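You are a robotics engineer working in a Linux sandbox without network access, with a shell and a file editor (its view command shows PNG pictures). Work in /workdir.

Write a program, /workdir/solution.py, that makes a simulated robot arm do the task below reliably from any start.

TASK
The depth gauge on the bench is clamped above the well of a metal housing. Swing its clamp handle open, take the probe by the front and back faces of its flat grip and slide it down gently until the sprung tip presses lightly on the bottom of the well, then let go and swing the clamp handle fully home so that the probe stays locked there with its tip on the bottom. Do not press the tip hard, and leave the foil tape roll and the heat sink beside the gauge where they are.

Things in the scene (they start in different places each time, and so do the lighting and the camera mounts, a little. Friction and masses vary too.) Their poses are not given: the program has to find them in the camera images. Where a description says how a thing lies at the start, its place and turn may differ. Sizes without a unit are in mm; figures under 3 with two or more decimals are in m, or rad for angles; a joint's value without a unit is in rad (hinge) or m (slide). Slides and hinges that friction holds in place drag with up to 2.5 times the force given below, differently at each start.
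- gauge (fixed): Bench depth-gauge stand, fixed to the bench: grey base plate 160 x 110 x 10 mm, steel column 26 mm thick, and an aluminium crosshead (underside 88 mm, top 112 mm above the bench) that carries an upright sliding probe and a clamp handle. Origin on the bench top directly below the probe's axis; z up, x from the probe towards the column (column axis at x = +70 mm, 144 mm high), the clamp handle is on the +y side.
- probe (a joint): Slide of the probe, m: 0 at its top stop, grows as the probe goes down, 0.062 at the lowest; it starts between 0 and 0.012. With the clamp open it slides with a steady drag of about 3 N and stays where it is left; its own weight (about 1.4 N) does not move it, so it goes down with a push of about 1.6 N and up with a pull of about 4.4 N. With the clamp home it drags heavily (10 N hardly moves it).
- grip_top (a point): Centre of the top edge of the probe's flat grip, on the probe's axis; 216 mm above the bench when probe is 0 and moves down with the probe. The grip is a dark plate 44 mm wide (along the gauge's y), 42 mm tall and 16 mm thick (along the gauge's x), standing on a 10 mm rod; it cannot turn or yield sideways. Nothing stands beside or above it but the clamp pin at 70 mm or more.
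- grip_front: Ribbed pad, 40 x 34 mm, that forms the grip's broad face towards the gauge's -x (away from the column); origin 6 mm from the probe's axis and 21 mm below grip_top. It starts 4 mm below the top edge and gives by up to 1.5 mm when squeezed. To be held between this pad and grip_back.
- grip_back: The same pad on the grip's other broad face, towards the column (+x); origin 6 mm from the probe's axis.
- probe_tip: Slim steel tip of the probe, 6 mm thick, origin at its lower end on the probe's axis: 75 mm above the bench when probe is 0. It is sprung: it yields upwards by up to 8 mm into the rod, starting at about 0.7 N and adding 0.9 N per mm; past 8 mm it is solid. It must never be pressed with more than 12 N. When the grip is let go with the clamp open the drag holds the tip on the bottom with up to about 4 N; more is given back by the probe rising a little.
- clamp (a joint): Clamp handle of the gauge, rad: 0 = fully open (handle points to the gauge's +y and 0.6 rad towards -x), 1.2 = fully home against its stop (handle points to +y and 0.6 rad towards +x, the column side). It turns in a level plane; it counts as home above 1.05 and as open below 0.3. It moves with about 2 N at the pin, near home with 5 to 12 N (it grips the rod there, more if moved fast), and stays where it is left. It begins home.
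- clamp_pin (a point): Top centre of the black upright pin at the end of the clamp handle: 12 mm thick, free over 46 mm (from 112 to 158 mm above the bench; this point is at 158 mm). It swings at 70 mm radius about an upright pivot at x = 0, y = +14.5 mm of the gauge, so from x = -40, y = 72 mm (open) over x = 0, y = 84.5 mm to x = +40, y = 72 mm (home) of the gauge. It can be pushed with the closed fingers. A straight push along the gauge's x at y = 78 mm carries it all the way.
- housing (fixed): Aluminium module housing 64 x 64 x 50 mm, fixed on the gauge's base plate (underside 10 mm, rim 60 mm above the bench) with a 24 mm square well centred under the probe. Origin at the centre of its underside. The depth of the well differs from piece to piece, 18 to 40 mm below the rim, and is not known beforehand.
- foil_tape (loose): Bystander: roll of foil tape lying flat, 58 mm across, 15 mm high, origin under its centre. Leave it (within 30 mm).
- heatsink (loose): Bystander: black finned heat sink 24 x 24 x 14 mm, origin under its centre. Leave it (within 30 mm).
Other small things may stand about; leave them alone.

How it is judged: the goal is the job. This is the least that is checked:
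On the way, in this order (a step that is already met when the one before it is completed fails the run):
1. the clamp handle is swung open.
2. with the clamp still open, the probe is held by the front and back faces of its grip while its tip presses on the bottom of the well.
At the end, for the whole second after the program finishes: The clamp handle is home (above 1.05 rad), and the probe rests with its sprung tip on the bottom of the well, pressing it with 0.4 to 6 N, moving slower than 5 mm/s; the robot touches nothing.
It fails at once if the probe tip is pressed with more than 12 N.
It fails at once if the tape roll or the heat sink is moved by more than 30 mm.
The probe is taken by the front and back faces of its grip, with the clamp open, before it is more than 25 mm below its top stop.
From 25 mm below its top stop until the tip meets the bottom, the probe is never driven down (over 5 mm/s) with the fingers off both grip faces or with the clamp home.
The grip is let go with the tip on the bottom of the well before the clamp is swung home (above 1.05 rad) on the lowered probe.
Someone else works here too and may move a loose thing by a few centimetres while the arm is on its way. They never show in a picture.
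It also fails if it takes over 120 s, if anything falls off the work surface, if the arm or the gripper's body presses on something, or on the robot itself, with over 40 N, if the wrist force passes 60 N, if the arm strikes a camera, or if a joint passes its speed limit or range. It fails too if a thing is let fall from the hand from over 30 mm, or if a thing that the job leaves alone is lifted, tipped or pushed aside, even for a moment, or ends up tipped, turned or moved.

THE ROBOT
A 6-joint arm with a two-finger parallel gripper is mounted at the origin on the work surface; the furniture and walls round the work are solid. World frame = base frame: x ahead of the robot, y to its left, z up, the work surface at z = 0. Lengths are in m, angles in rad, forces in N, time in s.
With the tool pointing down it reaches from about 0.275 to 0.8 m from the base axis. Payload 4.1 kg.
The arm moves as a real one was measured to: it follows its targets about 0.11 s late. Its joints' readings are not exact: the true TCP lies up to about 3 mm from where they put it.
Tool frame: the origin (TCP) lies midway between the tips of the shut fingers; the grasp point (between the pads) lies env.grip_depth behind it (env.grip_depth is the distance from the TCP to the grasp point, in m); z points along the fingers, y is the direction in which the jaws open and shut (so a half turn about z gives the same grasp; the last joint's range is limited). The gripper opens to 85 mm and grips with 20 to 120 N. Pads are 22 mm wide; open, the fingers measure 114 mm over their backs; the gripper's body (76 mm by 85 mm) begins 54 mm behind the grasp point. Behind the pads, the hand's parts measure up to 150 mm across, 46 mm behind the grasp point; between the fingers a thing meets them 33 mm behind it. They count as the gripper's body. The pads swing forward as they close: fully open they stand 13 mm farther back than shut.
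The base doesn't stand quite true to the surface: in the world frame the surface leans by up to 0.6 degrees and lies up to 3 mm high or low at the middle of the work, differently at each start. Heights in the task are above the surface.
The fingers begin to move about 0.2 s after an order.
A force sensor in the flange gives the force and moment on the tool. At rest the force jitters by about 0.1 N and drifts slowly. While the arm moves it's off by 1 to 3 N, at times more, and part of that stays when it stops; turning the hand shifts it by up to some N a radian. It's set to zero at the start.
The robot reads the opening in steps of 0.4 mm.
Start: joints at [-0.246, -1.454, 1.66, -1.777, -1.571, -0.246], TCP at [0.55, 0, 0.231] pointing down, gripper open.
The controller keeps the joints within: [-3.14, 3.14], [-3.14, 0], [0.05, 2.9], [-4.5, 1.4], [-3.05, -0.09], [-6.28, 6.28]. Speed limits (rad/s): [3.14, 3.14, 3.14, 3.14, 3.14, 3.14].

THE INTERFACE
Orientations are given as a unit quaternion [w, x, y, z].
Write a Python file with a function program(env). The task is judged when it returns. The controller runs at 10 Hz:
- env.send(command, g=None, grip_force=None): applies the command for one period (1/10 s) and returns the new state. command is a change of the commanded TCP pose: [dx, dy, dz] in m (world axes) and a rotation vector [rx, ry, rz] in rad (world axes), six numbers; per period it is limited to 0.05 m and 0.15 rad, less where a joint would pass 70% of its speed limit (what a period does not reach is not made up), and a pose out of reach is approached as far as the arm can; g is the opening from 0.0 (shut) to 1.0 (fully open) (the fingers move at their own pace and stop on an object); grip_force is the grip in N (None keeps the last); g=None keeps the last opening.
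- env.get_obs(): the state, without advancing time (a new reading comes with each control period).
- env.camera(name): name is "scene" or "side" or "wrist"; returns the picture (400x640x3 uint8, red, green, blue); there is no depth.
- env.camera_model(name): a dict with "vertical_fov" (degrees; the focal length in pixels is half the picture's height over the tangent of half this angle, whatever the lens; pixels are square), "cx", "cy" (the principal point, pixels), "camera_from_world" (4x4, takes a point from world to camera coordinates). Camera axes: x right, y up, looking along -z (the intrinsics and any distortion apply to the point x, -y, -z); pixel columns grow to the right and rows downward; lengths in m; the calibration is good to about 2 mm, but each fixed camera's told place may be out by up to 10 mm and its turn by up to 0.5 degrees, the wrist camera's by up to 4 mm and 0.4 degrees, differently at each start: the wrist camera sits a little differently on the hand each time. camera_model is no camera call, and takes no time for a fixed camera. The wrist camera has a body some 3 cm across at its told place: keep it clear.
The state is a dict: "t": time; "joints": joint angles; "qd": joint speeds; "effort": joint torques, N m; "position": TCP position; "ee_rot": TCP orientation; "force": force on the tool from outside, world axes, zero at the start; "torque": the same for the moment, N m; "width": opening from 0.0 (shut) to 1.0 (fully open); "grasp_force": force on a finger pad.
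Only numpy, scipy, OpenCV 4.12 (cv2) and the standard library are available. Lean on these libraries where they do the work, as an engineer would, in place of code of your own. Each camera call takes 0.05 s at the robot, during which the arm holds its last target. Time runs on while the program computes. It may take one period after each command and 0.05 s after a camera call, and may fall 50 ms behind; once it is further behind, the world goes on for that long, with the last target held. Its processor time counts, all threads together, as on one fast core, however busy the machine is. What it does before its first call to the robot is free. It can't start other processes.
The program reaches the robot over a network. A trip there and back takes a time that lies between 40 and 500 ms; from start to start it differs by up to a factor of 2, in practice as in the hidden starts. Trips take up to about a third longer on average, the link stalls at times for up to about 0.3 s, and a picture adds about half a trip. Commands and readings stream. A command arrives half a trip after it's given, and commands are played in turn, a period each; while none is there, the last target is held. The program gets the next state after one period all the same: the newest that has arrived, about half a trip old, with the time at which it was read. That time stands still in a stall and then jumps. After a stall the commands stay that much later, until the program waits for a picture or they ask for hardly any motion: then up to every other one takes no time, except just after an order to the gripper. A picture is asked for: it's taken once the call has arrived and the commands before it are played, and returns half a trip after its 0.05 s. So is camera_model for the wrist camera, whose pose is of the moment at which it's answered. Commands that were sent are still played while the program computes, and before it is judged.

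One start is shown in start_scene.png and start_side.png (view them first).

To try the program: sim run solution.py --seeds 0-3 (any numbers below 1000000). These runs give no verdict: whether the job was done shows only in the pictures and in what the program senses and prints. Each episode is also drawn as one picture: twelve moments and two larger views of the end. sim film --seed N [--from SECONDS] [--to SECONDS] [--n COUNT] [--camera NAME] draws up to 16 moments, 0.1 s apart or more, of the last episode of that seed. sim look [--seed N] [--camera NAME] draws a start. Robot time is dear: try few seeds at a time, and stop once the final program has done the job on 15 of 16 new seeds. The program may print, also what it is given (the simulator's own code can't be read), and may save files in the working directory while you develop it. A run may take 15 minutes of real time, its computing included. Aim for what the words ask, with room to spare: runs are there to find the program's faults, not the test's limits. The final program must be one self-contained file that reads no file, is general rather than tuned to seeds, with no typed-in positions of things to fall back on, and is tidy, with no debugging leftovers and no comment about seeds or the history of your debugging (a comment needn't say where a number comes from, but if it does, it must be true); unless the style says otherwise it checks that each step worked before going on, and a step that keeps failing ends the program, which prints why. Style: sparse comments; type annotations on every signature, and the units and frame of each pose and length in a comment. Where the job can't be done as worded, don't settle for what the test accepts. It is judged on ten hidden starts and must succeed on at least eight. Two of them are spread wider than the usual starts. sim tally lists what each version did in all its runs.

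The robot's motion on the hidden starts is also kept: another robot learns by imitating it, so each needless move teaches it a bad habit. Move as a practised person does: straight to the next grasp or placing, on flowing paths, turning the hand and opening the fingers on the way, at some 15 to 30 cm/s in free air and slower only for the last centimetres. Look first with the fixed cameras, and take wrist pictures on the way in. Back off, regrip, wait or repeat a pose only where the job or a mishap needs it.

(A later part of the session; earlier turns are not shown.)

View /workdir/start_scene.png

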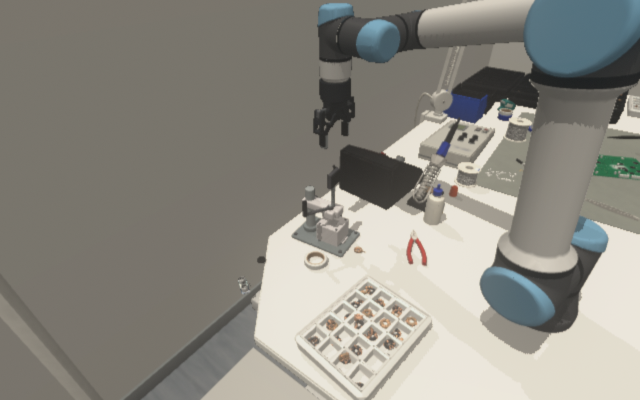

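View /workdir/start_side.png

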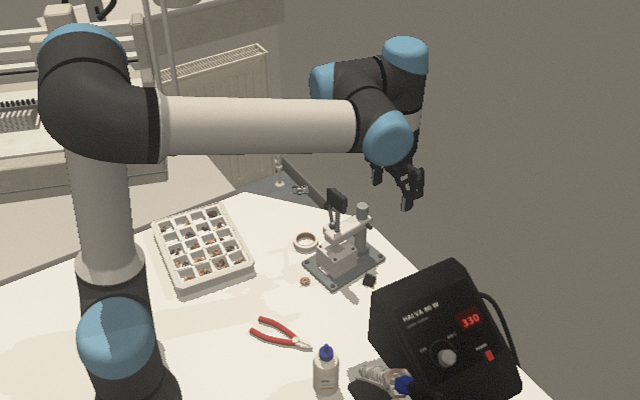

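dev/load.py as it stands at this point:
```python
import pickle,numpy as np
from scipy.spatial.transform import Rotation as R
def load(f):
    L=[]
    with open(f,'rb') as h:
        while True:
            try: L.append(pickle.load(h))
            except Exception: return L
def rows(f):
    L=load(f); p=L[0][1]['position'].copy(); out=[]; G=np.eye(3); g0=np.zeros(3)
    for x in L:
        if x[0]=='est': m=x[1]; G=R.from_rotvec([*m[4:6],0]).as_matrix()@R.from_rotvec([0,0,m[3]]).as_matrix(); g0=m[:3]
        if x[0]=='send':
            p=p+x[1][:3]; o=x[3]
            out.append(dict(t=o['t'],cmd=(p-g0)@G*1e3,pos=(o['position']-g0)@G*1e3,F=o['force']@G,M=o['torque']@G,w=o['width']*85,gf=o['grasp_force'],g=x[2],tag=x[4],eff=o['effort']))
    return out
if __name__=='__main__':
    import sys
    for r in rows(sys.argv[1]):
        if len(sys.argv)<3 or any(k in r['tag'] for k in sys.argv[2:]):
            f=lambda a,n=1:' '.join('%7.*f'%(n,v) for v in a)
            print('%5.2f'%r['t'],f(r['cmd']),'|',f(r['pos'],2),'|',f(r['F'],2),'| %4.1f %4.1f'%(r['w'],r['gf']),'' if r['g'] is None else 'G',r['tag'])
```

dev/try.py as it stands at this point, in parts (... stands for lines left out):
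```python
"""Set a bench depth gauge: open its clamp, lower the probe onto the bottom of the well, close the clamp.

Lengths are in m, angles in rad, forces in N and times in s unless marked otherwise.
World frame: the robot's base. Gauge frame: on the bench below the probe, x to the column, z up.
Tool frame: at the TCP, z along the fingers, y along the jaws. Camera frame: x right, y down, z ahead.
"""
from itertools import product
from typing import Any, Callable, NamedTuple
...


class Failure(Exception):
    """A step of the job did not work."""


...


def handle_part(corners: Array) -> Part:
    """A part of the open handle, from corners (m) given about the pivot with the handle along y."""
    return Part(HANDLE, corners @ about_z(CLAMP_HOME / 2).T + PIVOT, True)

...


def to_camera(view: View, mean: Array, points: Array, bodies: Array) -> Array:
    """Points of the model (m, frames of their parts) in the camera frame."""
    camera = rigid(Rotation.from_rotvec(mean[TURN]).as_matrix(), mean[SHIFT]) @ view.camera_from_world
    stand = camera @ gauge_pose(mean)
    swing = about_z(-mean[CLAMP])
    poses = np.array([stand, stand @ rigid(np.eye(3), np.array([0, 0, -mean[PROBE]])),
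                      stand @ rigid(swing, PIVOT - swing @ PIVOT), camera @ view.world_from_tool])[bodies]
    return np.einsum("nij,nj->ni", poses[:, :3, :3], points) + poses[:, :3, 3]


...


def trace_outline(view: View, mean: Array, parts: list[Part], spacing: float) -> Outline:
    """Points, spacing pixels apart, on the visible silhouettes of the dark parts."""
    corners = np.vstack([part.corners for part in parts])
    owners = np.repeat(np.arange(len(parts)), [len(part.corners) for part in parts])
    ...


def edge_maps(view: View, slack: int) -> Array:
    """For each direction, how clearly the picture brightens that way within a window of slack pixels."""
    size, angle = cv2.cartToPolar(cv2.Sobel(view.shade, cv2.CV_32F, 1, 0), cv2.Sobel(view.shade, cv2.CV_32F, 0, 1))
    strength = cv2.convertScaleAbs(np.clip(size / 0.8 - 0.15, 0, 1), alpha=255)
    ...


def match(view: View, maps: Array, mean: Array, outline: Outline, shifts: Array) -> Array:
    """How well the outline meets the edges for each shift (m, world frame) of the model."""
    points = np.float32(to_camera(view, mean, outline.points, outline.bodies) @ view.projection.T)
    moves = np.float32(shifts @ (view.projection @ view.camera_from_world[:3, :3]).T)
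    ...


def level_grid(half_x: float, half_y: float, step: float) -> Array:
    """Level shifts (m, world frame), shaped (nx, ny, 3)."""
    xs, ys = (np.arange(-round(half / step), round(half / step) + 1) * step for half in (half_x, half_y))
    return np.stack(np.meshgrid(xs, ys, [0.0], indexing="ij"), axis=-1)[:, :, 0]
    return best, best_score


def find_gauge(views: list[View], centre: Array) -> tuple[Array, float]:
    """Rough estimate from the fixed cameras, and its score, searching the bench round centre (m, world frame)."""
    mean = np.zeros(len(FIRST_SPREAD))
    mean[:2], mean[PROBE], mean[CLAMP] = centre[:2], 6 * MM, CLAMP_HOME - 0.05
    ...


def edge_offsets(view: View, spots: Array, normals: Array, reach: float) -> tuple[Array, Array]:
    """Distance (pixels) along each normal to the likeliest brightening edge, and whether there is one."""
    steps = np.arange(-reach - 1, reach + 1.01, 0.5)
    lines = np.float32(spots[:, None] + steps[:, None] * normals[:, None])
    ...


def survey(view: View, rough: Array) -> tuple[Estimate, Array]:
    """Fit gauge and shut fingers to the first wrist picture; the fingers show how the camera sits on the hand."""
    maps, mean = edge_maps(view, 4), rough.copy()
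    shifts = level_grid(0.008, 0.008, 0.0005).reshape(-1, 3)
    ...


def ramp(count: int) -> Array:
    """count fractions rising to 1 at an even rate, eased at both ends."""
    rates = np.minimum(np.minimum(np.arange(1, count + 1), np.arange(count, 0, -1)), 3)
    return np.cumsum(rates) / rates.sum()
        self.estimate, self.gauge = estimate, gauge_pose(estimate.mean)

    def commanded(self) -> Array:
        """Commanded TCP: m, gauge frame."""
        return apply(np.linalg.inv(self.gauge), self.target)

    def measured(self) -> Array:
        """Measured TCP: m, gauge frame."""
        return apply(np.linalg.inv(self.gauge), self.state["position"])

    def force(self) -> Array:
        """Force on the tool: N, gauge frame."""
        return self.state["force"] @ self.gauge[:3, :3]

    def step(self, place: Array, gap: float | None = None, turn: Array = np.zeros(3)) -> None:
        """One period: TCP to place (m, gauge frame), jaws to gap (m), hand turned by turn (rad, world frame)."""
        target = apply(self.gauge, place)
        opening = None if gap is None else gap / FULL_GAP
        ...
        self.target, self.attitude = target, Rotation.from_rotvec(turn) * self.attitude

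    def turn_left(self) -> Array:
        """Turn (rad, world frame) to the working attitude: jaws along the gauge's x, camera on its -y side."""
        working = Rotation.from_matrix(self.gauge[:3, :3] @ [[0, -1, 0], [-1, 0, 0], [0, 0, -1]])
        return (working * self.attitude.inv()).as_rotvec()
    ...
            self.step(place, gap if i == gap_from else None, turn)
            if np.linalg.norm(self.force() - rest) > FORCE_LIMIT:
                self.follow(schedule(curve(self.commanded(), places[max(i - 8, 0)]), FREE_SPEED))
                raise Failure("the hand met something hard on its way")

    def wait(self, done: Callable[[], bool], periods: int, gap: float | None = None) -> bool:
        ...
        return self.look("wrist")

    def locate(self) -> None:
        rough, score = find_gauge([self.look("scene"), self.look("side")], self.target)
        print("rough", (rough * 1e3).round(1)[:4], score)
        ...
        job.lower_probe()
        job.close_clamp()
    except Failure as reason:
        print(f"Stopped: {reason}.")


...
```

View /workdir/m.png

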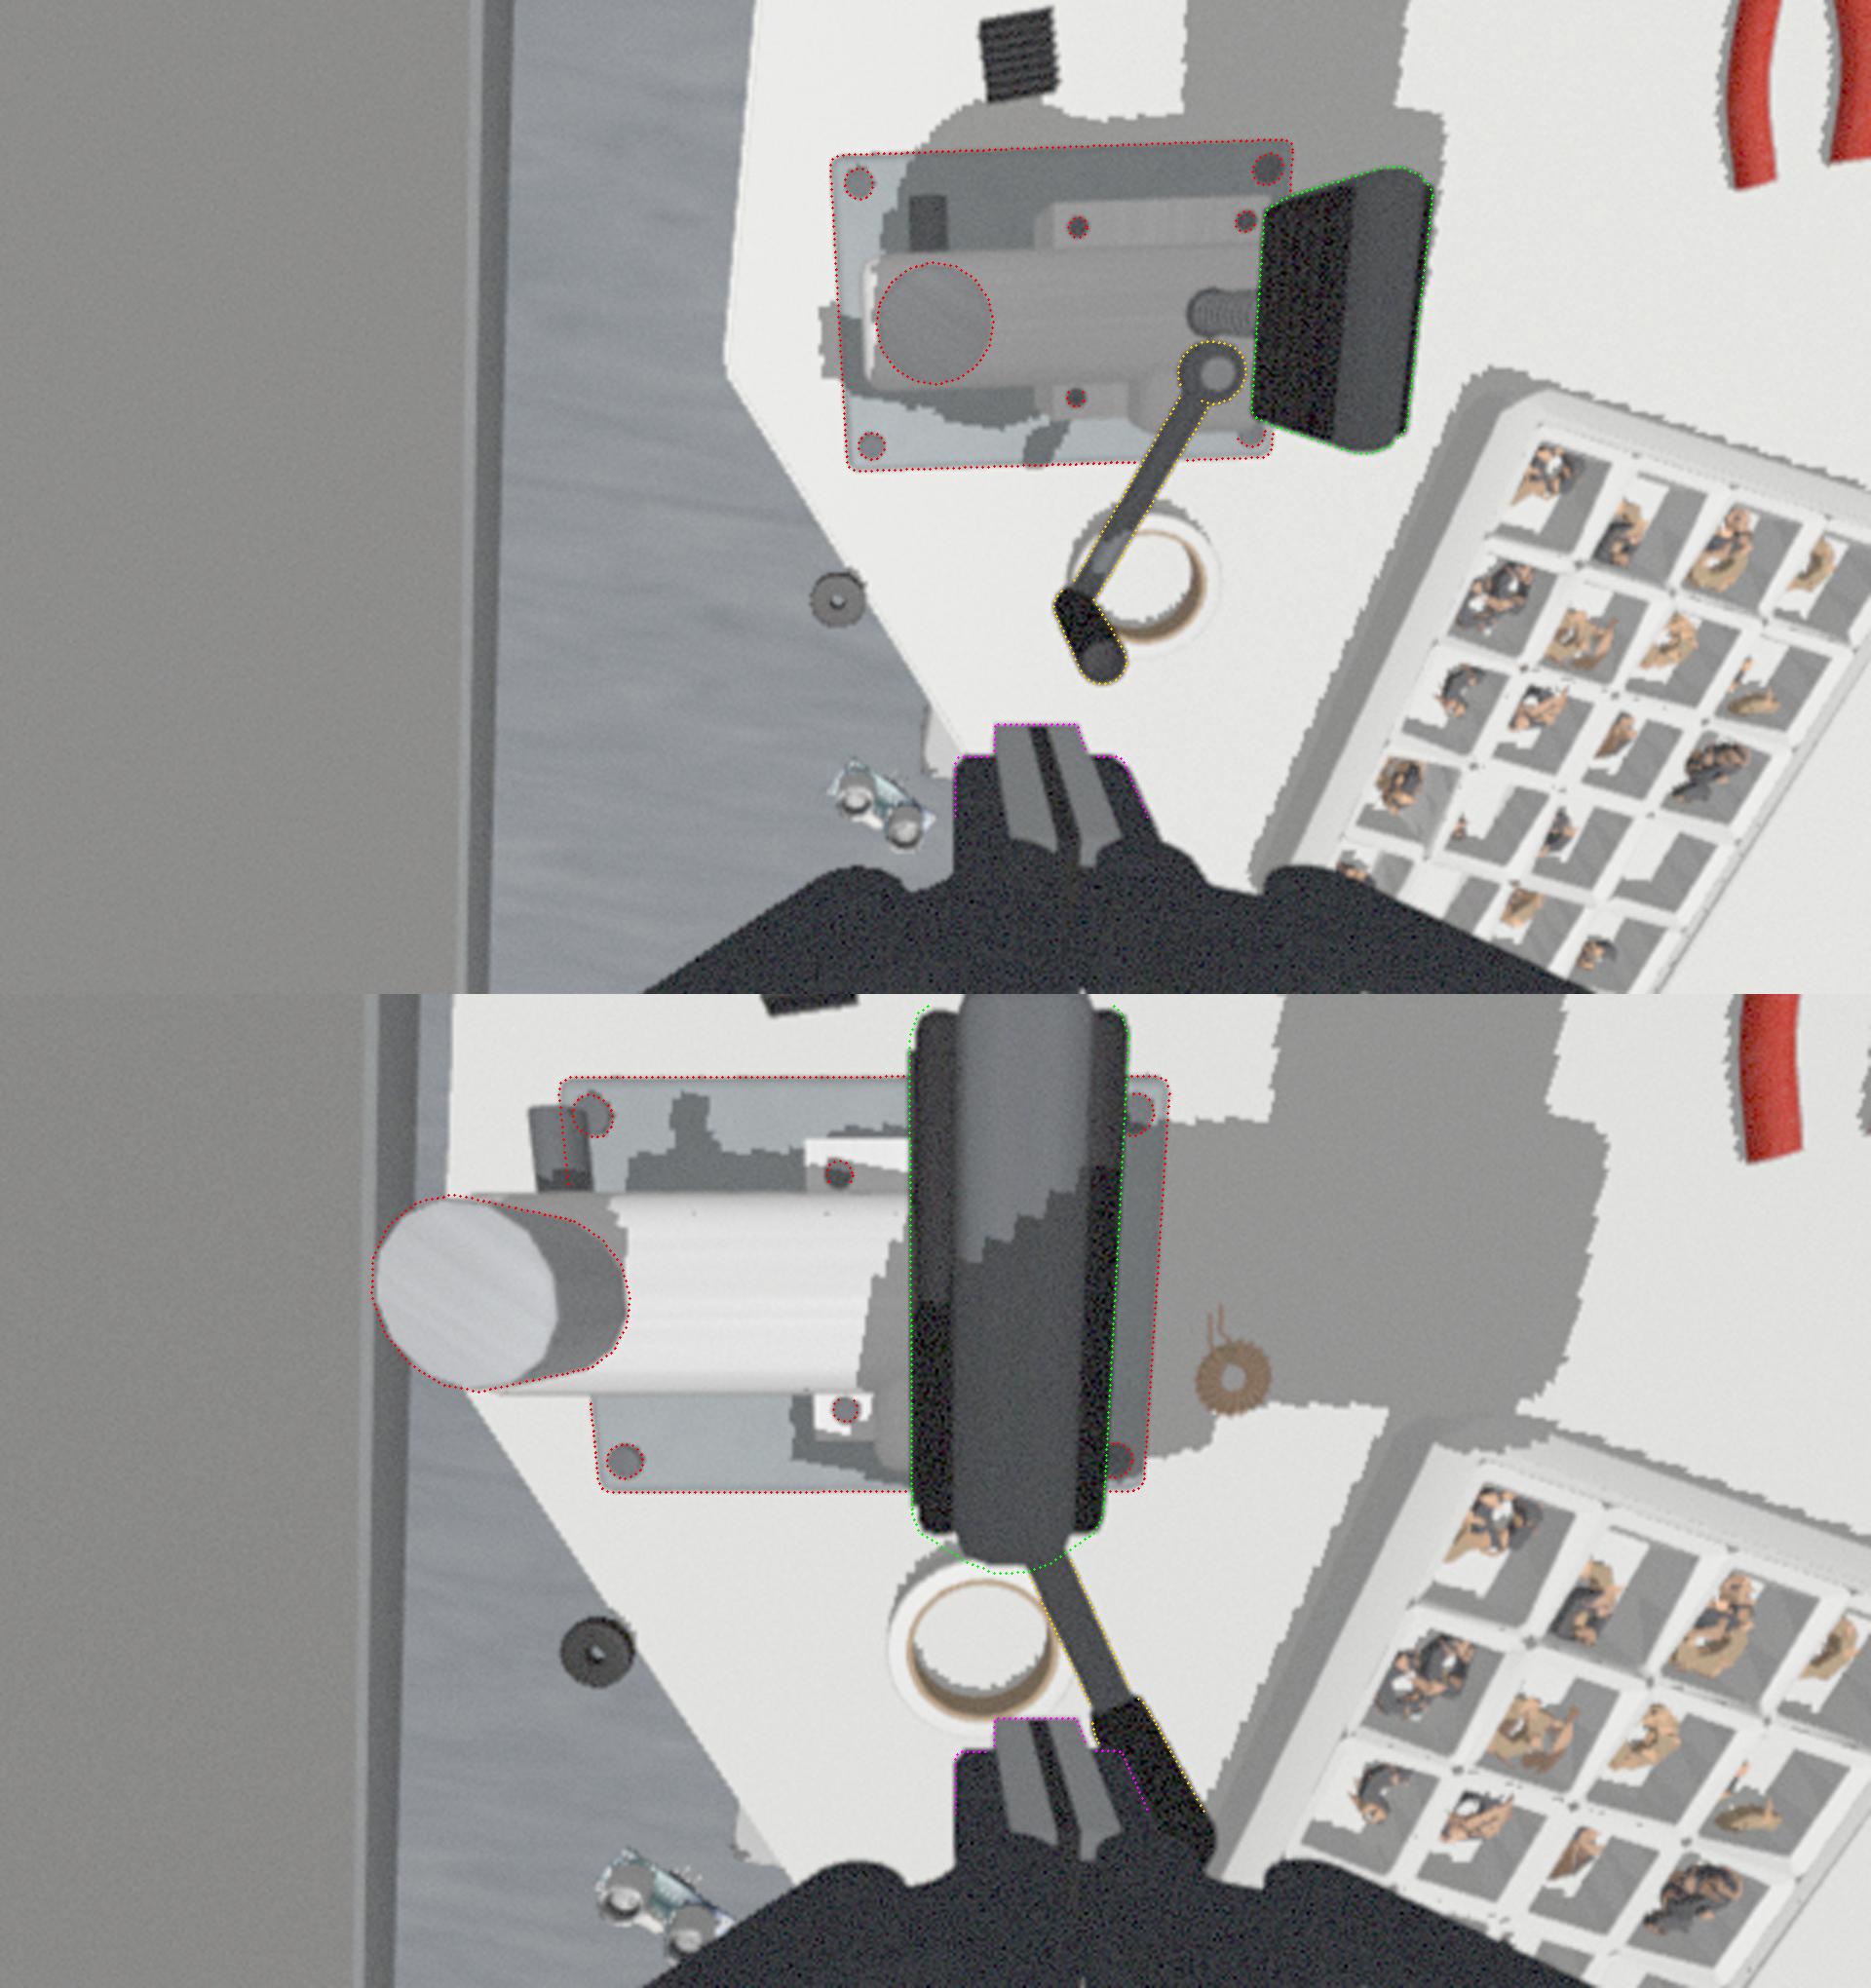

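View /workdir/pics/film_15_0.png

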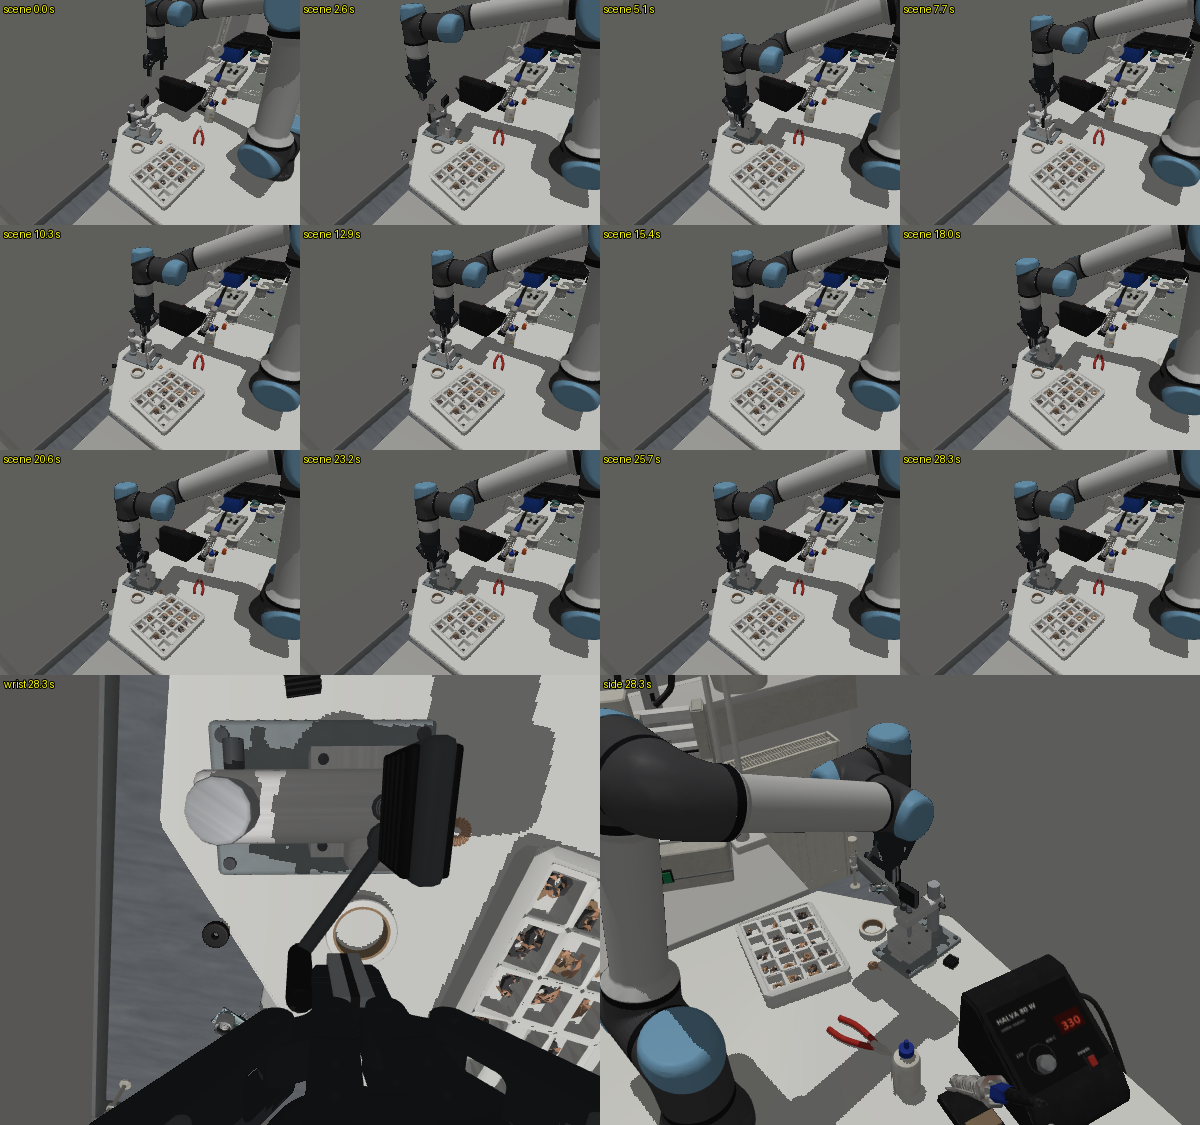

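```bash
cd /workdir; cat > solution.py <<'E'
"""Set a bench depth gauge: open its clamp, lower the probe onto the bottom of the well, close the clamp.

Lengths are in m, angles in rad, forces in N and times in s unless marked otherwise.
World frame: the robot's base. Gauge frame: on the bench below the probe, x towards the column, z up.
Tool frame: at the TCP, z along the fingers, y along the jaws. Camera frame: x right, y down, z ahead.
"""
from itertools import product
from typing import Any, NamedTuple

import cv2
import numpy as np
from scipy.interpolate import BSpline, make_interp_spline
from scipy.ndimage import maximum_filter
from scipy.optimize import approx_fprime
from scipy.spatial.transform import Rotation

Array = np.ndarray
State = dict[str, Any]
Span = tuple[float, float]
MM = 1e-3

# The gauge: m and rad, gauge frame.
PIVOT = np.array([0.0, 14.5, 0.0]) * MM
PIN_SWING, PIN_RADIUS, PIN_TOP = 70 * MM, 6 * MM, 158 * MM
GRIP_TOP = 216 * MM  # with the probe at its top stop
PROBE_CLEAR, PROBE_LOWEST = 29 * MM, 61 * MM  # slide: still short of the shallowest well; end of travel
CLAMP_HOME, CLAMP_OPENED = 1.2, 0.12
TIP_RATE = 0.9 / MM  # N/m

# The hand's places round the gauge: m, gauge frame.
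LOOK_HEIGHT = 220 * MM
OVER_PIN = PIN_TOP + 14 * MM
PUSH_HEIGHT = PIN_TOP - 18 * MM
PUSH_REACH = PIN_RADIUS + 13.4 * MM  # from the TCP to the axis of a pin that touches the shut fingers' back
STAND_OFF = 10 * MM
GRASP_DEPTH = 30 * MM  # TCP below the top of the grip
FULL_GAP, WORK_GAP = 85 * MM, 38 * MM  # between the jaws

PERIOD = 0.1
FREE_SPEED, NEAR_SPEED, SWING_SPEED = 0.25, 0.16, 0.09  # m/s
TOUCH_SPEED, SLIDE_SPEED, FEEL_SPEED = 0.025, 0.035, 0.008  # m/s
ACCELERATION, TURN_RATE = 0.6, 1.4  # m/s^2, rad/s
GRIP_FORCE, TIP_FORCE, SEAT_FORCE, FORCE_LIMIT = 25.0, 3.2, 13.0, 32.0
ARM_STIFFNESS, GRASP_STIFFNESS = 16 / MM, 9 / MM  # N/m sideways: the arm alone; arm and fingers on the grip
ATTEMPTS = 3

# Layout of an estimate: gauge place (m), yaw and lean (rad), all in the world frame; probe slide (m); clamp
# angle (rad); shift (m) and turn (rad) of the wrist camera from its told pose, in the camera frame.
PLACE, YAW, LEAN, PROBE, CLAMP, SHIFT, TURN = slice(0, 3), 3, slice(4, 6), 6, 7, slice(8, 11), slice(11, 14)
FIRST_SPREAD = np.array([0.02, 0.02, 0.003, 0.1, 0.006, 0.006, 0.005, 0.05] + [0.0025] * 3 + [0.005] * 3)
STAND, SLIDE, HANDLE, HAND = range(4)
DIRECTIONS = 16
LEAST_SCORE, LEAST_MATCH = 0.25, 0.5


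class Failure(Exception):
    """A step of the job did not work."""


class Part(NamedTuple):
    body: int
    corners: Array  # convex shape: m, gauge frame with probe and clamp at 0 (tool frame for HAND)
    dark: bool  # darker than what lies behind it; other parts only hide things


class View(NamedTuple):
    shade: Array  # log brightness
    projection: Array  # 3x3, camera frame to pixels
    camera_from_world: Array  # 4x4, m
    world_from_tool: Array  # 4x4, m


class Outline(NamedTuple):
    points: Array  # m, each in the frame of its part
    bodies: Array
    normals: Array  # outward unit normals in the picture


class Estimate(NamedTuple):
    mean: Array
    covariance: Array


def about_z(angle: float) -> Array:
    return Rotation.from_rotvec([0.0, 0.0, angle]).as_matrix()


def rigid(rotation: Array, place: Array) -> Array:
    """4x4 pose from a 3x3 rotation and a place (m), both in the pose's outer frame."""
    pose = np.eye(4)
    pose[:3, :3], pose[:3, 3] = rotation, place
    return pose


def apply(pose: Array, points: Array) -> Array:
    """Points (m) taken from the pose's inner frame to its outer frame."""
    return points @ pose[:3, :3].T + pose[:3, 3]


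def gauge_pose(mean: Array) -> Array:
    """Gauge frame to world frame: 4x4, m."""
    return rigid(Rotation.from_rotvec([*mean[LEAN], 0.0]).as_matrix() @ about_z(mean[YAW]), mean[PLACE])


def tool_pose(state: State) -> Array:
    """Tool frame to world frame: 4x4, m."""
    return rigid(Rotation.from_quat(state["ee_rot"], scalar_first=True).as_matrix(), state["position"])


def box(x: Span, y: Span, z: Span, bevel: float = 0.0) -> Array:
    """Corners (m) of a box with rounded edges, from its extents (mm); both in its part's frame."""
    inner = np.array(list(product(*[(low + bevel, high - bevel) for low, high in (x, y, z)])))
    ball = np.array([step for step in product((-1, 0, 1), repeat=3) if any(step)], float)
    ball *= bevel / np.linalg.norm(ball, axis=1, keepdims=True)
    return np.unique((inner[:, None] + ball).reshape(-1, 3), axis=0) * MM


def post(x: float, y: float, radius: float, z: Span) -> Array:
    """Corners (m) of an upright cylinder, from its place and sizes (mm); both in its part's frame."""
    angles = np.linspace(0, 2 * np.pi, 16, endpoint=False)
    return np.array([(x + radius * np.cos(a), y + radius * np.sin(a), h) for a in angles for h in z]) * MM


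def handle_part(corners: Array) -> Part:
    """A part of the open handle, from corners (m) given about the pivot with the handle along y."""
    return Part(HANDLE, corners @ about_z(CLAMP_HOME / 2).T + PIVOT, True)


LEVER_PARTS = [  # mm, about the pivot
    handle_part(box((-3.9, 3.9), (0, 70), (113.4, 121.2), 3.85)),  # bar
    handle_part(post(0, 70, 5.5, (115.5, 158))),  # pin
]
GAUGE_PARTS = [  # mm, gauge frame
    Part(STAND, box((-57.6, 102.4), (-55, 55), (0, 10), 3.4), True),  # base plate
    *[Part(STAND, post(x, y, 4.8, (10, 12.5)), True) for x in (-47.8, 92.6) for y in (-45, 45)],  # bolts
    *[Part(STAND, post(x, y, 2.8, (60, 60.5)), True) for x in (-25, 25) for y in (-25, 25)],  # housing screws
    Part(STAND, box((-32, 32), (-32, 32), (10, 60)), False),  # housing
    Part(STAND, post(70, 0, 13, (10, 112)), False),  # column up to the crosshead's top
    Part(STAND, post(70, 0, 13, (112, 144)), True),  # column above the crosshead
    Part(STAND, box((-22, 88), (-17, 17), (88, 112), 3), False),  # crosshead
    Part(STAND, box((64, 76), (-32, -17), (94, 106)), False),  # crosshead screw
    Part(STAND, box((-15, 15), (0, 31), (88, 112), 3), False),  # clamp block
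    Part(STAND, post(0, 0, 5, (114, 150)), False),  # rod
    Part(SLIDE, box((-4.5, 4.5), (-22, 22), (174, 216), 3.2), True),  # grip
    Part(SLIDE, box((-8, 8), (-20, 20), (178, 212), 2.0), True),  # ribbed pads
    Part(HANDLE, post(0, 14.5, 7.5, (113.5, 121)), True),  # hub
    *LEVER_PARTS,
]
SHUT_HAND_PARTS = [  # mm, tool frame
    Part(HAND, box((-11, 11), (-6.6, 6.6), (-17, 0)), True),  # pads
    Part(HAND, box((-8.3, 8.3), (-13.2, 13.2), (-36, -5.3), 1), True),  # finger backs
    Part(HAND, box((-18, 18), (-75, 75), (-70, -42)), False),  # linkage
]


def make_view(picture: Array, model: dict[str, Any], camera_from_world: Array, state: State) -> View:
    """camera_from_world: 4x4, m, with the robot interface's camera axes (y up, looking along -z)."""
    focal = picture.shape[0] / 2 / np.tan(np.radians(model["vertical_fov"]) / 2)
    projection = np.array([[focal, 0, model["cx"]], [0, focal, model["cy"]], [0, 0, 1]])
    grey = cv2.cvtColor(picture, cv2.COLOR_RGB2GRAY).astype(np.float32)
    shade = np.log(cv2.GaussianBlur(grey, (0, 0), 0.7) + 40)
    return View(shade, projection, np.diag([1, -1, -1, 1]) @ camera_from_world, tool_pose(state))


def to_camera(view: View, mean: Array, points: Array, bodies: Array) -> Array:
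    """Points of the model (m, frames of their parts) in the camera frame."""
    camera = rigid(Rotation.from_rotvec(mean[TURN]).as_matrix(), mean[SHIFT]) @ view.camera_from_world
    stand, swing = camera @ gauge_pose(mean), about_z(-mean[CLAMP])
    poses = np.array([stand, stand @ rigid(np.eye(3), np.array([0, 0, -mean[PROBE]])),
                      stand @ rigid(swing, PIVOT - swing @ PIVOT), camera @ view.world_from_tool])[bodies]
    return np.einsum("nij,nj->ni", poses[:, :3, :3], points) + poses[:, :3, 3]


def to_pixels(view: View, mean: Array, points: Array, bodies: Array) -> Array:
    """Points of the model (m, frames of their parts) in the picture."""
    rays = to_camera(view, mean, points, bodies) @ view.projection.T
    return rays[:, :2] / rays[:, 2:]


def trace_outline(view: View, mean: Array, parts: list[Part], spacing: float) -> Outline:
    """Points, spacing pixels apart, on the visible silhouettes of the dark parts."""
    corners = np.vstack([part.corners for part in parts])
    owners = np.repeat(np.arange(len(parts)), [len(part.corners) for part in parts])
    bodies = np.array([part.body for part in parts])
    pixels = to_pixels(view, mean, corners, bodies[owners])
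    members = [np.flatnonzero(owners == i) for i in range(len(parts))]
    hulls = [own[cv2.convexHull(np.float32(pixels[own]), returnPoints=False).ravel()] for own in members]
    start, end = np.concatenate(hulls), np.concatenate([np.roll(hull, -1) for hull in hulls])
    sides = pixels[end] - pixels[start]
    lengths = np.linalg.norm(sides, axis=1) + 1e-9
    normals = np.c_[sides[:, 1], -sides[:, 0]] / lengths[:, None]

    run = np.cumsum(lengths * np.array([part.dark for part in parts])[owners[start]])
    marks = np.arange(spacing / 2, run[-1], spacing)
    side = np.searchsorted(run, marks)
    back = ((run[side] - marks) / lengths[side])[:, None]
    points = corners[end[side]] * (1 - back) + corners[start[side]] * back
    owner = owners[start[side]]
    body = bodies[owner]
    spots = to_pixels(view, mean, points, body)

    # Every camera looks down, so a gauge point is hidden by the hand and by covering parts that reach higher.
    # A moving body shows only its joint silhouette.
    beyond = spots @ normals.T - np.sum(pixels[start] * normals, axis=1)
    covered = np.maximum.reduceat(beyond, np.searchsorted(owners[start], np.arange(len(parts))), axis=1) < 1.5
    covered[np.arange(len(owner)), owner] = False
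    higher = np.array([part.corners[:, 2].max() for part in parts]) > points[:, 2:] + MM
    merged = (bodies == body[:, None]) & (bodies != STAND)
    seen = ~np.any(covered & ((bodies == HAND) | merged | higher & (body[:, None] != HAND)), axis=1)
    seen &= np.all((spots > 3) & (spots < np.array(view.shade.shape[::-1]) - 4), axis=1)
    return Outline(points[seen], body[seen], normals[side][seen])


def edge_maps(view: View, slack: int) -> Array:
    """For each direction, how clearly the picture brightens that way within a window of slack pixels."""
    size, angle = cv2.cartToPolar(cv2.Sobel(view.shade, cv2.CV_32F, 1, 0), cv2.Sobel(view.shade, cv2.CV_32F, 0, 1))
    strength = cv2.convertScaleAbs(np.clip(size / 0.8 - 0.15, 0, 1), alpha=255)
    code = cv2.convertScaleAbs(angle, alpha=240 / (2 * np.pi))
    maps = []
    for k in range(DIRECTIONS):
        table = np.maximum(np.cos(2 * np.pi * (np.arange(256) / 240 - k / DIRECTIONS)), 0) ** 8
        response = cv2.multiply(strength, cv2.LUT(code, np.uint8(255 * table)), scale=1 / 255)
        maps.append(cv2.dilate(response, np.ones((slack, slack), np.uint8)))
    stack = np.array(maps, np.float32) / 255
    return stack - stack.mean(axis=0)


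def match(view: View, maps: Array, mean: Array, outline: Outline, shifts: Array) -> Array:
    """How well the outline meets the edges for each shift (m, world frame) of the model."""
    if not len(outline.points):
        return np.zeros(len(shifts))
    points = np.float32(to_camera(view, mean, outline.points, outline.bodies) @ view.projection.T)
    moves = np.float32(shifts @ (view.projection @ view.camera_from_world[:3, :3]).T)
    u, v, depth = (np.add.outer(points[:, i], moves[:, i]) for i in range(3))
    rows, columns = view.shade.shape
    direction = np.rint(np.arctan2(*outline.normals.T[::-1]) / (2 * np.pi) * DIRECTIONS) % DIRECTIONS
    row = np.clip(v / depth, 0, rows - 1) + np.float32(direction[:, None] * rows)
    return cv2.remap(maps.reshape(-1, columns), u / depth, row, cv2.INTER_NEAREST).mean(axis=0)


def level_grid(half_x: float, half_y: float, step: float) -> Array:
    """Level shifts (m, world frame), shaped (nx, ny, 3)."""
    xs, ys = (np.arange(-round(half / step), round(half / step) + 1) * step for half in (half_x, half_y))
    return np.stack(np.meshgrid(xs, ys, [0.0], indexing="ij"), axis=-1)[:, :, 0]


def search(views: list[View], maps: list[Array], mean: Array, grid: Array, turns: Array, spacing: float,
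           disagreement: int) -> tuple[Array, float]:
    """Best of the shifts (m, world frame) and turns (rad) of the gauge, and its score.

    The views may disagree by some grid steps, as their told poses are not exact.
    """
    best, best_score, shifts = mean, -np.inf, grid.reshape(-1, 3)
    for turn in turns:
        trial = mean.copy()
        trial[YAW] += turn
        total = np.zeros(grid.shape[:2])
        for view, view_maps in zip(views, maps):
            outline = trace_outline(view, trial, GAUGE_PARTS, spacing)
            scores = match(view, view_maps, trial, outline, shifts).reshape(total.shape)
            total += (0.8 * maximum_filter(scores, 2 * disagreement + 1) + 0.2 * scores) / len(views)
        if total.max() > best_score:
            trial[PLACE] += shifts[total.argmax()]
            best, best_score = trial, float(total.max())
    return best, best_score


def find_gauge(views: list[View], centre: Array) -> tuple[Array, float]:
    """Rough estimate from the fixed cameras, and its score, searching the bench round centre (m, world frame)."""
    mean = np.zeros(len(FIRST_SPREAD))
    mean[:2], mean[PROBE], mean[CLAMP] = centre[:2], 6 * MM, CLAMP_HOME - 0.05
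    mean, _ = search(views, [edge_maps(view, 7) for view in views], mean, level_grid(0.24, 0.3, 0.01),
                     np.radians(np.arange(-180, 180, 12)), 5, 1)
    return search(views, [edge_maps(view, 3) for view in views], mean, level_grid(0.03, 0.03, 0.003),
                  np.radians(np.arange(-12, 13, 3)), 3, 3)


def edge_offsets(view: View, spots: Array, normals: Array, reach: float) -> tuple[Array, Array]:
    """Distance (pixels) along each normal to the likeliest brightening edge, and whether there is one."""
    steps = np.arange(-reach - 1, reach + 1.01, 0.5)
    lines = np.float32(spots[:, None] + steps[:, None] * normals[:, None])
    profile = cv2.remap(view.shade, lines[..., 0], lines[..., 1], cv2.INTER_CUBIC, borderMode=cv2.BORDER_REPLICATE)
    slope = np.diff(profile, axis=1)
    before, middle, after = slope[:, :-2], slope[:, 1:-1], slope[:, 2:]
    places = steps[1:-2] + 0.25
    merit = np.where((middle >= before) & (middle > after) & (middle > 0.015), np.minimum(middle, 0.08), 0)
    pick = np.arange(len(spots)), np.argmax(merit / (1 + (places / reach) ** 2), axis=1)
    bend = np.minimum(before[pick] - 2 * middle[pick] + after[pick], -1e-6)
    return places[pick[1]] + np.clip(0.25 * (before[pick] - after[pick]) / bend, -0.25, 0.25), merit[pick] > 0


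def refine(view: View, start: Array, prior: Estimate, parts: list[Part]) -> tuple[Estimate, Array]:
    """Fit the model's outline to a wrist picture; also gives the matched share of each body's outline."""
    mean, prior_weight = start.copy(), np.linalg.inv(prior.covariance)
    for reach in (8, 8, 5, 3, 2, 2):
        points, bodies, normals = trace_outline(view, mean, parts, 3)

        def across(trial: Array) -> Array:
            return np.sum(to_pixels(view, trial, points, bodies) * normals, axis=1)

        offsets, found = edge_offsets(view, to_pixels(view, mean, points, bodies), normals, reach)
        jacobian, misfit = approx_fprime(mean, across, 1e-6), offsets
        for _ in range(4):
            weights = found / (1 + (misfit / (reach / 4)) ** 2) / (reach / 2) ** 2
            weight = prior_weight + jacobian.T * weights @ jacobian
            change = np.linalg.solve(weight, jacobian.T * weights @ offsets + prior_weight @ (prior.mean - mean))
            misfit = offsets - jacobian @ change
        mean += change
    matched = np.bincount(bodies, found & (np.abs(misfit) < 1), 4) / np.maximum(np.bincount(bodies, minlength=4), 10)
    return Estimate(mean, np.linalg.inv(weight)), matched


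def survey(view: View, rough: Array) -> tuple[Estimate, float]:
    """Fit gauge and shut fingers to the first wrist picture; the fingers show how the camera sits on the hand."""
    maps, mean = edge_maps(view, 5), rough.copy()
    shifts = level_grid(0.008, 0.008, 0.0005).reshape(-1, 3)
    scores = match(view, maps, mean, trace_outline(view, mean, SHUT_HAND_PARTS, 2), shifts)
    mean[SHIFT] += view.camera_from_world[:3, :3] @ shifts[scores.argmax()]
    mean, _ = search([view], [maps], mean, level_grid(0.04, 0.04, 0.002), np.radians(np.arange(-10, 11, 2.5)), 4, 0)
    estimate, matched = refine(view, mean, Estimate(rough, np.diag(FIRST_SPREAD ** 2)), GAUGE_PARTS + SHUT_HAND_PARTS)
    return estimate, float(matched.min())


def resurvey(view: View, last: Estimate) -> tuple[Estimate, float]:
    """Update the estimate from a later wrist picture, in which the clamp may stand anywhere."""
    mean, maps, scores = last.mean.copy(), edge_maps(view, 5), []
    angles = np.arange(0, CLAMP_HOME + 0.01, 0.03)
    for angle in angles:
        mean[CLAMP] = angle
        scores.append(match(view, maps, mean, trace_outline(view, mean, LEVER_PARTS, 4), np.zeros((1, 3))))
    mean[CLAMP] = angles[np.argmax(scores)]
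    drift = np.zeros(len(mean))
    drift[PLACE], drift[PROBE], drift[CLAMP] = 0.3 * MM, 3 * MM, 1.0
    parts = GAUGE_PARTS + [part._replace(dark=False) for part in SHUT_HAND_PARTS]
    estimate, matched = refine(view, mean, Estimate(mean, last.covariance + np.diag(drift ** 2)), parts)
    return estimate, float(matched[:HAND].min())


def push_place(clamp: float | Array, side: int) -> Array:
    """TCP (m, gauge frame) with the shut fingers on the pin's +x (side 1) or -x (side -1) flank; clamp in rad."""
    turn = np.asarray(clamp) - CLAMP_HOME / 2
    return PIVOT + np.stack([PIN_SWING * np.sin(turn) + side * PUSH_REACH, PIN_SWING * np.cos(turn),
                             np.full_like(turn, PUSH_HEIGHT)], axis=-1)


def at_height(place: Array, height: float) -> Array:
    """The place (m, gauge frame) moved up or down to a height (m)."""
    return np.r_[place[:2], height]


def curve(*controls: Array) -> Array:
    """Dense points on a smooth curve from the first control point to the last (m, gauge frame)."""
    degree = min(2, len(controls) - 1)
    knots = np.r_[[0] * degree, np.linspace(0, 1, len(controls) - degree + 1), [1] * degree]
    return BSpline(knots, np.array(controls), degree)(np.linspace(0, 1, 80))


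def schedule(path: Array, limits: float | Array, end_speed: float = 0.0) -> Array:
    """One point per period along a dense path (m, gauge frame), within its speed limits (m/s)."""
    steps = np.linalg.norm(np.diff(path, axis=0), axis=1) + 1e-9
    run = np.r_[0, np.cumsum(steps)]
    bends = np.linalg.norm(np.diff(np.diff(path, axis=0) / steps[:, None], axis=0), axis=1) / steps[1:]
    caps = np.minimum(limits, np.r_[0, np.sqrt(ACCELERATION / (bends + 1e-6)), end_speed])
    speeds = np.sqrt(np.min(caps ** 2 + 2 * ACCELERATION * np.abs(run[:, None] - run), axis=1))
    times = np.r_[0, np.cumsum(2 * steps / (speeds[1:] + speeds[:-1]))]
    ticks = np.linspace(0, times[-1], int(np.ceil(times[-1] / PERIOD)) + 1)[1:]
    return make_interp_spline(times, path, k=1)(ticks)


def ramp(count: int) -> Array:
    """count fractions rising to 1 at an even rate, eased at both ends."""
    rates = np.minimum(np.minimum(np.arange(1, count + 1), np.arange(count, 0, -1)), 3)
    return np.cumsum(rates) / rates.sum()


def feel_tip(heights: Array, forces: Array) -> tuple[float, float]:
    """Force on the tip (N) and its rise with depth (N/m), from TCP heights (m, gauge frame) and upward forces."""
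    above = heights - heights[-1]
    free, recent = (above > 4.5 * MM) & (above < 14 * MM), above < 2 * MM
    if free.sum() < 2 or np.ptp(above[recent]) < 0.5 * MM:
        return 0.0, 0.0
    slope, now = np.polyfit(-above[recent], forces[recent], 1)
    return float(now - np.median(forces[free])), float(slope)


class Job:
    def __init__(self, env: Any) -> None:
        self.env = env
        self.wrist_model = env.camera_model("wrist")
        self.state: State = env.get_obs()
        self.camera_from_tool = self.wrist_model["camera_from_world"] @ tool_pose(self.state)  # 4x4, m
        self.target = np.array(self.state["position"])  # commanded TCP: m, world frame
        self.attitude = Rotation.from_quat(self.state["ee_rot"], scalar_first=True)  # commanded: world frame
        self.zero = np.zeros(3)  # force reading of the free hand: N, world frame
        self.estimate = Estimate(np.zeros(len(FIRST_SPREAD)), np.diag(FIRST_SPREAD ** 2))
        self.gauge = np.eye(4)  # gauge frame to world frame, m

    def believe(self, estimate: Estimate) -> None:
        self.estimate, self.gauge = estimate, gauge_pose(estimate.mean)

    def commanded(self) -> Array:
        """Commanded TCP: m, gauge frame."""
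        return apply(np.linalg.inv(self.gauge), self.target)

    def measured(self) -> Array:
        """Measured TCP: m, gauge frame."""
        return apply(np.linalg.inv(self.gauge), self.state["position"])

    def force(self) -> Array:
        """Force on the tool: N, gauge frame."""
        return (self.state["force"] - self.zero) @ self.gauge[:3, :3]

    def gap(self) -> float:
        """Measured gap between the jaws: m."""
        return self.state["width"] * FULL_GAP

    def holding(self) -> bool:
        return 9 * MM < self.gap() < 18 * MM and self.state["grasp_force"] > GRIP_FORCE / 2

    def turn_left(self) -> Array:
        """Turn (rad, world frame) to the working attitude: jaws along the gauge's x, camera on its -y side."""
        working = Rotation.from_matrix(self.gauge[:3, :3] @ [[0, -1, 0], [-1, 0, 0], [0, 0, -1]])
        return (working * self.attitude.inv()).as_rotvec()

    def step(self, place: Array, gap: float | None = None, turn: Array = np.zeros(3)) -> None:
        """One period: TCP to place (m, gauge frame), jaws to gap (m), hand turned by turn (rad, world frame)."""
        target = apply(self.gauge, place)
        opening = None if gap is None else gap / FULL_GAP
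        self.state = self.env.send(np.r_[target - self.target, turn], opening, GRIP_FORCE)
        self.target, self.attitude = target, Rotation.from_rotvec(turn) * self.attitude

    def follow(self, places: Array, gap: float | None = None, gap_at: int = 0, turn_over: int = 0) -> None:
        """Stream TCP places (m, gauge frame), ordering the jaw gap (m) at one and turning over the first few."""
        turns = np.zeros((len(places), 3))
        if turn_over:
            turns[:turn_over] = np.diff(ramp(turn_over), prepend=0)[:, None] * self.turn_left()
        for i, (place, turn) in enumerate(zip(places, turns)):
            self.step(place, gap if i == gap_at else None, turn)
            if np.linalg.norm(self.force()) > FORCE_LIMIT:
                for earlier in places[:i][::-1][:6]:
                    self.step(earlier)
                raise Failure("the hand met something hard on its way")

    def fixed_view(self, name: str) -> View:
        model = self.env.camera_model(name)
        return make_view(self.env.camera(name), model, model["camera_from_world"], self.state)

    def wrist_view(self) -> View:
        for _ in range(3):  # the arm follows late and must be still for the picture
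            self.step(self.commanded())
        picture = self.env.camera("wrist")
        self.state = self.env.get_obs()
        pose = self.camera_from_tool @ np.linalg.inv(tool_pose(self.state))  # world to camera frame, m
        return make_view(picture, self.wrist_model, pose, self.state)

    def look_again(self) -> None:
        for _ in range(ATTEMPTS):
            estimate, matched = resurvey(self.wrist_view(), self.estimate)
            if matched > LEAST_MATCH:
                self.believe(estimate)
                return
        raise Failure("the wrist pictures no longer match the gauge")

    def find(self) -> None:
        for _ in range(ATTEMPTS):
            rough, score = find_gauge([self.fixed_view("scene"), self.fixed_view("side")], self.target)
            if score > LEAST_SCORE:
                self.believe(Estimate(rough, self.estimate.covariance))
                return
        raise Failure("the fixed cameras do not show the gauge")

    def approach(self) -> None:
        """Arch over the grip to above the pin, turning and shutting the hand, and measure the gauge from there."""
        start = self.commanded()
        end = at_height(push_place(CLAMP_HOME, 1), LOOK_HEIGHT)
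        path = curve(start, at_height((start + end) / 2, GRIP_TOP + 0.05), end)
        duration = max(np.linalg.norm(self.turn_left()) / TURN_RATE, np.linalg.norm(end - start) / FREE_SPEED, 0.6)
        count = int(duration / PERIOD) + 3
        self.follow(make_interp_spline(np.linspace(0, 1, len(path)), path, k=1)(ramp(count)), 0.0, 0, count)
        for _ in range(ATTEMPTS):
            estimate, matched = survey(self.wrist_view(), self.estimate.mean)
            if matched > LEAST_MATCH:
                self.zero = np.array(self.state["force"])
                self.believe(estimate)
                return
        raise Failure("the wrist camera does not show the gauge where the fixed cameras saw it")

    def plan_swing(self, via: list[Array], clamp: float, side: int) -> Array:
        """TCP places past via (both m, gauge frame), down beside the pin and round with it to clamp (rad)."""
        angles = np.linspace(self.estimate.mean[CLAMP], clamp, 80)
        arc = push_place(angles, side)
        beside = arc[0] + [side * STAND_OFF, 0, 0]
        way = curve(self.commanded(), *via, at_height(beside, OVER_PIN + 8 * MM), beside, arc[0])[:-1]
        to_pin = np.linalg.norm(way - arc[0], axis=1)
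        swing = np.interp(angles, [0.9, 1.1], [SWING_SPEED, TOUCH_SPEED])
        limits = np.r_[np.where(to_pin < 2 * MM, TOUCH_SPEED, FREE_SPEED), TOUCH_SPEED, swing[1:]]
        return schedule(np.vstack([way, arc]), limits)

    def open_clamp(self) -> None:
        via = []
        for _ in range(ATTEMPTS):
            self.follow(self.plan_swing(via, CLAMP_OPENED, 1), turn_over=4)
            self.look_again()
            if self.estimate.mean[CLAMP] < 2 * CLAMP_OPENED:
                return
            via = [at_height(self.commanded(), OVER_PIN + 8 * MM)]
        raise Failure("the clamp handle does not open")

    def take_probe(self) -> None:
        """Rise off the pin and bring the opening jaws onto the grip from its edge."""
        for _ in range(ATTEMPTS):
            start = self.commanded()
            grasp = np.array([0, 0, GRIP_TOP - self.estimate.mean[PROBE] - GRASP_DEPTH])
            clear = grasp + [0, start[1], 4 * MM]
            places = schedule(curve(start, clear, grasp + [0, 0.04, 0], grasp), NEAR_SPEED)
            self.follow(places, WORK_GAP, int(np.argmax(places[:, 2] > PIN_TOP)), 4)
            self.step(grasp, 0.0)
            for _ in range(15):
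                self.step(grasp)
                if self.holding():
                    return
            self.let_go()
            self.follow(schedule(curve(grasp, clear), NEAR_SPEED))
            self.step(clear, 0.0)
            self.look_again()
        raise Failure("the fingers do not get hold of the grip")

    def let_go(self) -> None:
        self.step(self.commanded(), WORK_GAP)
        for _ in range(20):
            self.step(self.commanded())
            if self.gap() > WORK_GAP / 2:
                return
        raise Failure("the fingers do not open")

    def lower_probe(self) -> None:
        """Slide the probe down until its sprung tip presses lightly, easing off any sideways load on the way."""
        top = GRIP_TOP - GRASP_DEPTH  # TCP height with the probe at its top stop: m, gauge frame
        start = self.commanded()
        place = np.array([start[0] + self.force()[0] / GRASP_STIFFNESS, start[1], top - PROBE_CLEAR])
        quick = list(schedule(curve(start, place), SLIDE_SPEED, FEEL_SPEED))
        heights, forces = [], []
        for _ in range(200):
            self.step(quick.pop(0) if quick else place)
            if not self.holding():
                raise Failure("the grip slipped out of the fingers")
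            heights.append(self.measured()[2])
            forces.append(self.force()[2])
            press, slope = feel_tip(np.array(heights), np.array(forces))
            if forces[-1] > FORCE_LIMIT / 2 or top - heights[-1] > PROBE_LOWEST:
                break
            if top - heights[-1] > PROBE_CLEAR and press > 0.8 * TIP_FORCE and slope > TIP_RATE / 2:
                self.estimate.mean[PROBE] = top - place[2]
                return
            # Never lead the last reading by more than the spring has left to give, however late that reading is.
            lead = max((TIP_FORCE - max(press, 0.0)) / TIP_RATE, 0.6 * MM)
            if not quick:
                place[2] = np.clip(heights[-1] - lead, place[2] - FEEL_SPEED * PERIOD, place[2])
        self.follow(schedule(curve(self.commanded(), self.commanded() + [0, 0, 5 * MM]), TOUCH_SPEED))
        raise Failure("the probe did not come down onto a bottom that its sprung tip could feel")

    def seat_handle(self) -> None:
        """Lean on the pin until the handle's stop pushes back."""
        place = self.commanded()
        farthest = place[0] + 4 * MM
        for _ in range(25):
            if -self.force()[0] > SEAT_FORCE or place[0] > farthest:
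                return
            lead = 1.5 * SEAT_FORCE / ARM_STIFFNESS
            place[0] = np.clip(self.measured()[0] + lead, place[0], place[0] + FEEL_SPEED * PERIOD)
            self.step(place)

    def close_clamp(self) -> None:
        """Leave the grip by its edge, hop over the pin, push the handle home, lift off and check the result."""
        depth = self.estimate.mean[PROBE]
        via = [np.array([0, 0.02, OVER_PIN]), np.array([0, 0.052, OVER_PIN])]
        for _ in range(ATTEMPTS):
            places = self.plan_swing(via, CLAMP_HOME + 0.025, -1)  # a little past the stop, as the hand gives
            self.follow(places, 0.0, int(np.argmax(places[:, 1] > 0.03)))
            self.seat_handle()
            back = self.commanded() - [STAND_OFF, 0, 0]
            self.follow(schedule(curve(self.commanded(), back, at_height(back, OVER_PIN + 0.02)), FREE_SPEED))
            self.look_again()
            if abs(self.estimate.mean[PROBE] - depth) > 4 * MM:
                raise Failure("the probe did not stay where it was set")
            if self.estimate.mean[CLAMP] > CLAMP_HOME - 0.06:
                return
            via = []
        raise Failure("the clamp handle does not go home")


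def program(env: Any) -> None:
    job = Job(env)
    try:
        job.find()
        job.approach()
        job.open_clamp()
        job.take_probe()
        job.lower_probe()
        job.let_go()
        job.close_clamp()
    except Failure as reason:
        print(f"Stopped: {reason}.")
    else:
        print("Done: the probe rests on the bottom of the well and the clamp is home.")
E
cat >> dev/wrap.py <<'E'
def _spy(name):
    f = globals()[name]
    def g(*a):
        r = f(*a)
        if name == 'refine': print(' ', (r[0].mean * 1e3).round(1), r[1].round(2))
        else: print(' ', (r[0][:4] * 1e3).round(0), round(r[1], 2))
        return r
    globals()[name] = g
_spy('refine'); _spy('find_gauge')
E
cat > dev/mk.sh <<'E'
(cat solution.py; echo "_TAG='$1'"; cat dev/wrap.py) > dev/try.py
E
sh dev/mk.sh b; sim run dev/try.py --seeds 1; python3 dev/load.py $(ls -t data/run_b* | head -1)
```

```text
seed 1: ran (16.74 s, 0.38 s of it while the program computed)
  peaks (forces smoothed over 0.04 s; joint_speed as a share of its limit): {'wrist_N': 19.38, 'joint_speed': 0.54}
  printed:
    data/run_b_98596318.pkl
      [507.  74.   0. 524.] 0.52
      [ 512.    75.9   -1.8  527.    -1.1    5.9    2.7 1164.9   -1.5    2.1   -1.5   -3.6    1.8    1. ] [0.95 1.   0.96 0.81]
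      [510.7  76.1  -1.5 525.5  -0.4   9.4   1.1 138.   -1.3   2.5  -1.4  -1.3  -0.   -2.4] [0.84 0.91 0.96 0.  ]
      [ 510.7   76.1   -1.6  525.7   -0.8    9.7   39.4 1200.8   -1.3    2.5   -1.4   -1.5   -0.5   -2.4] [0.95 0.89 0.98 0.  ]
    Done: the probe rests on the bottom of the well and the clamp is home.
seed 1 drawn, picture: /workdir/pics/film_16_1.png
1 run
Traceback (most recent call last):
  File "/workdir/dev/load.py", line 19, in <module>
    for r in rows(sys.argv[1]):
             ~~~~^^^^^^^^^^^^^
  File "/workdir/dev/load.py", line 10, in rows
    L=load(f); p=L[0][1]['position'].copy(); out=[]; G=np.eye(3); g0=np.zeros(3)
                 ~~~~~~~^^^^^^^^^^^^
TypeError: string indices must be integers, not 'str'
```

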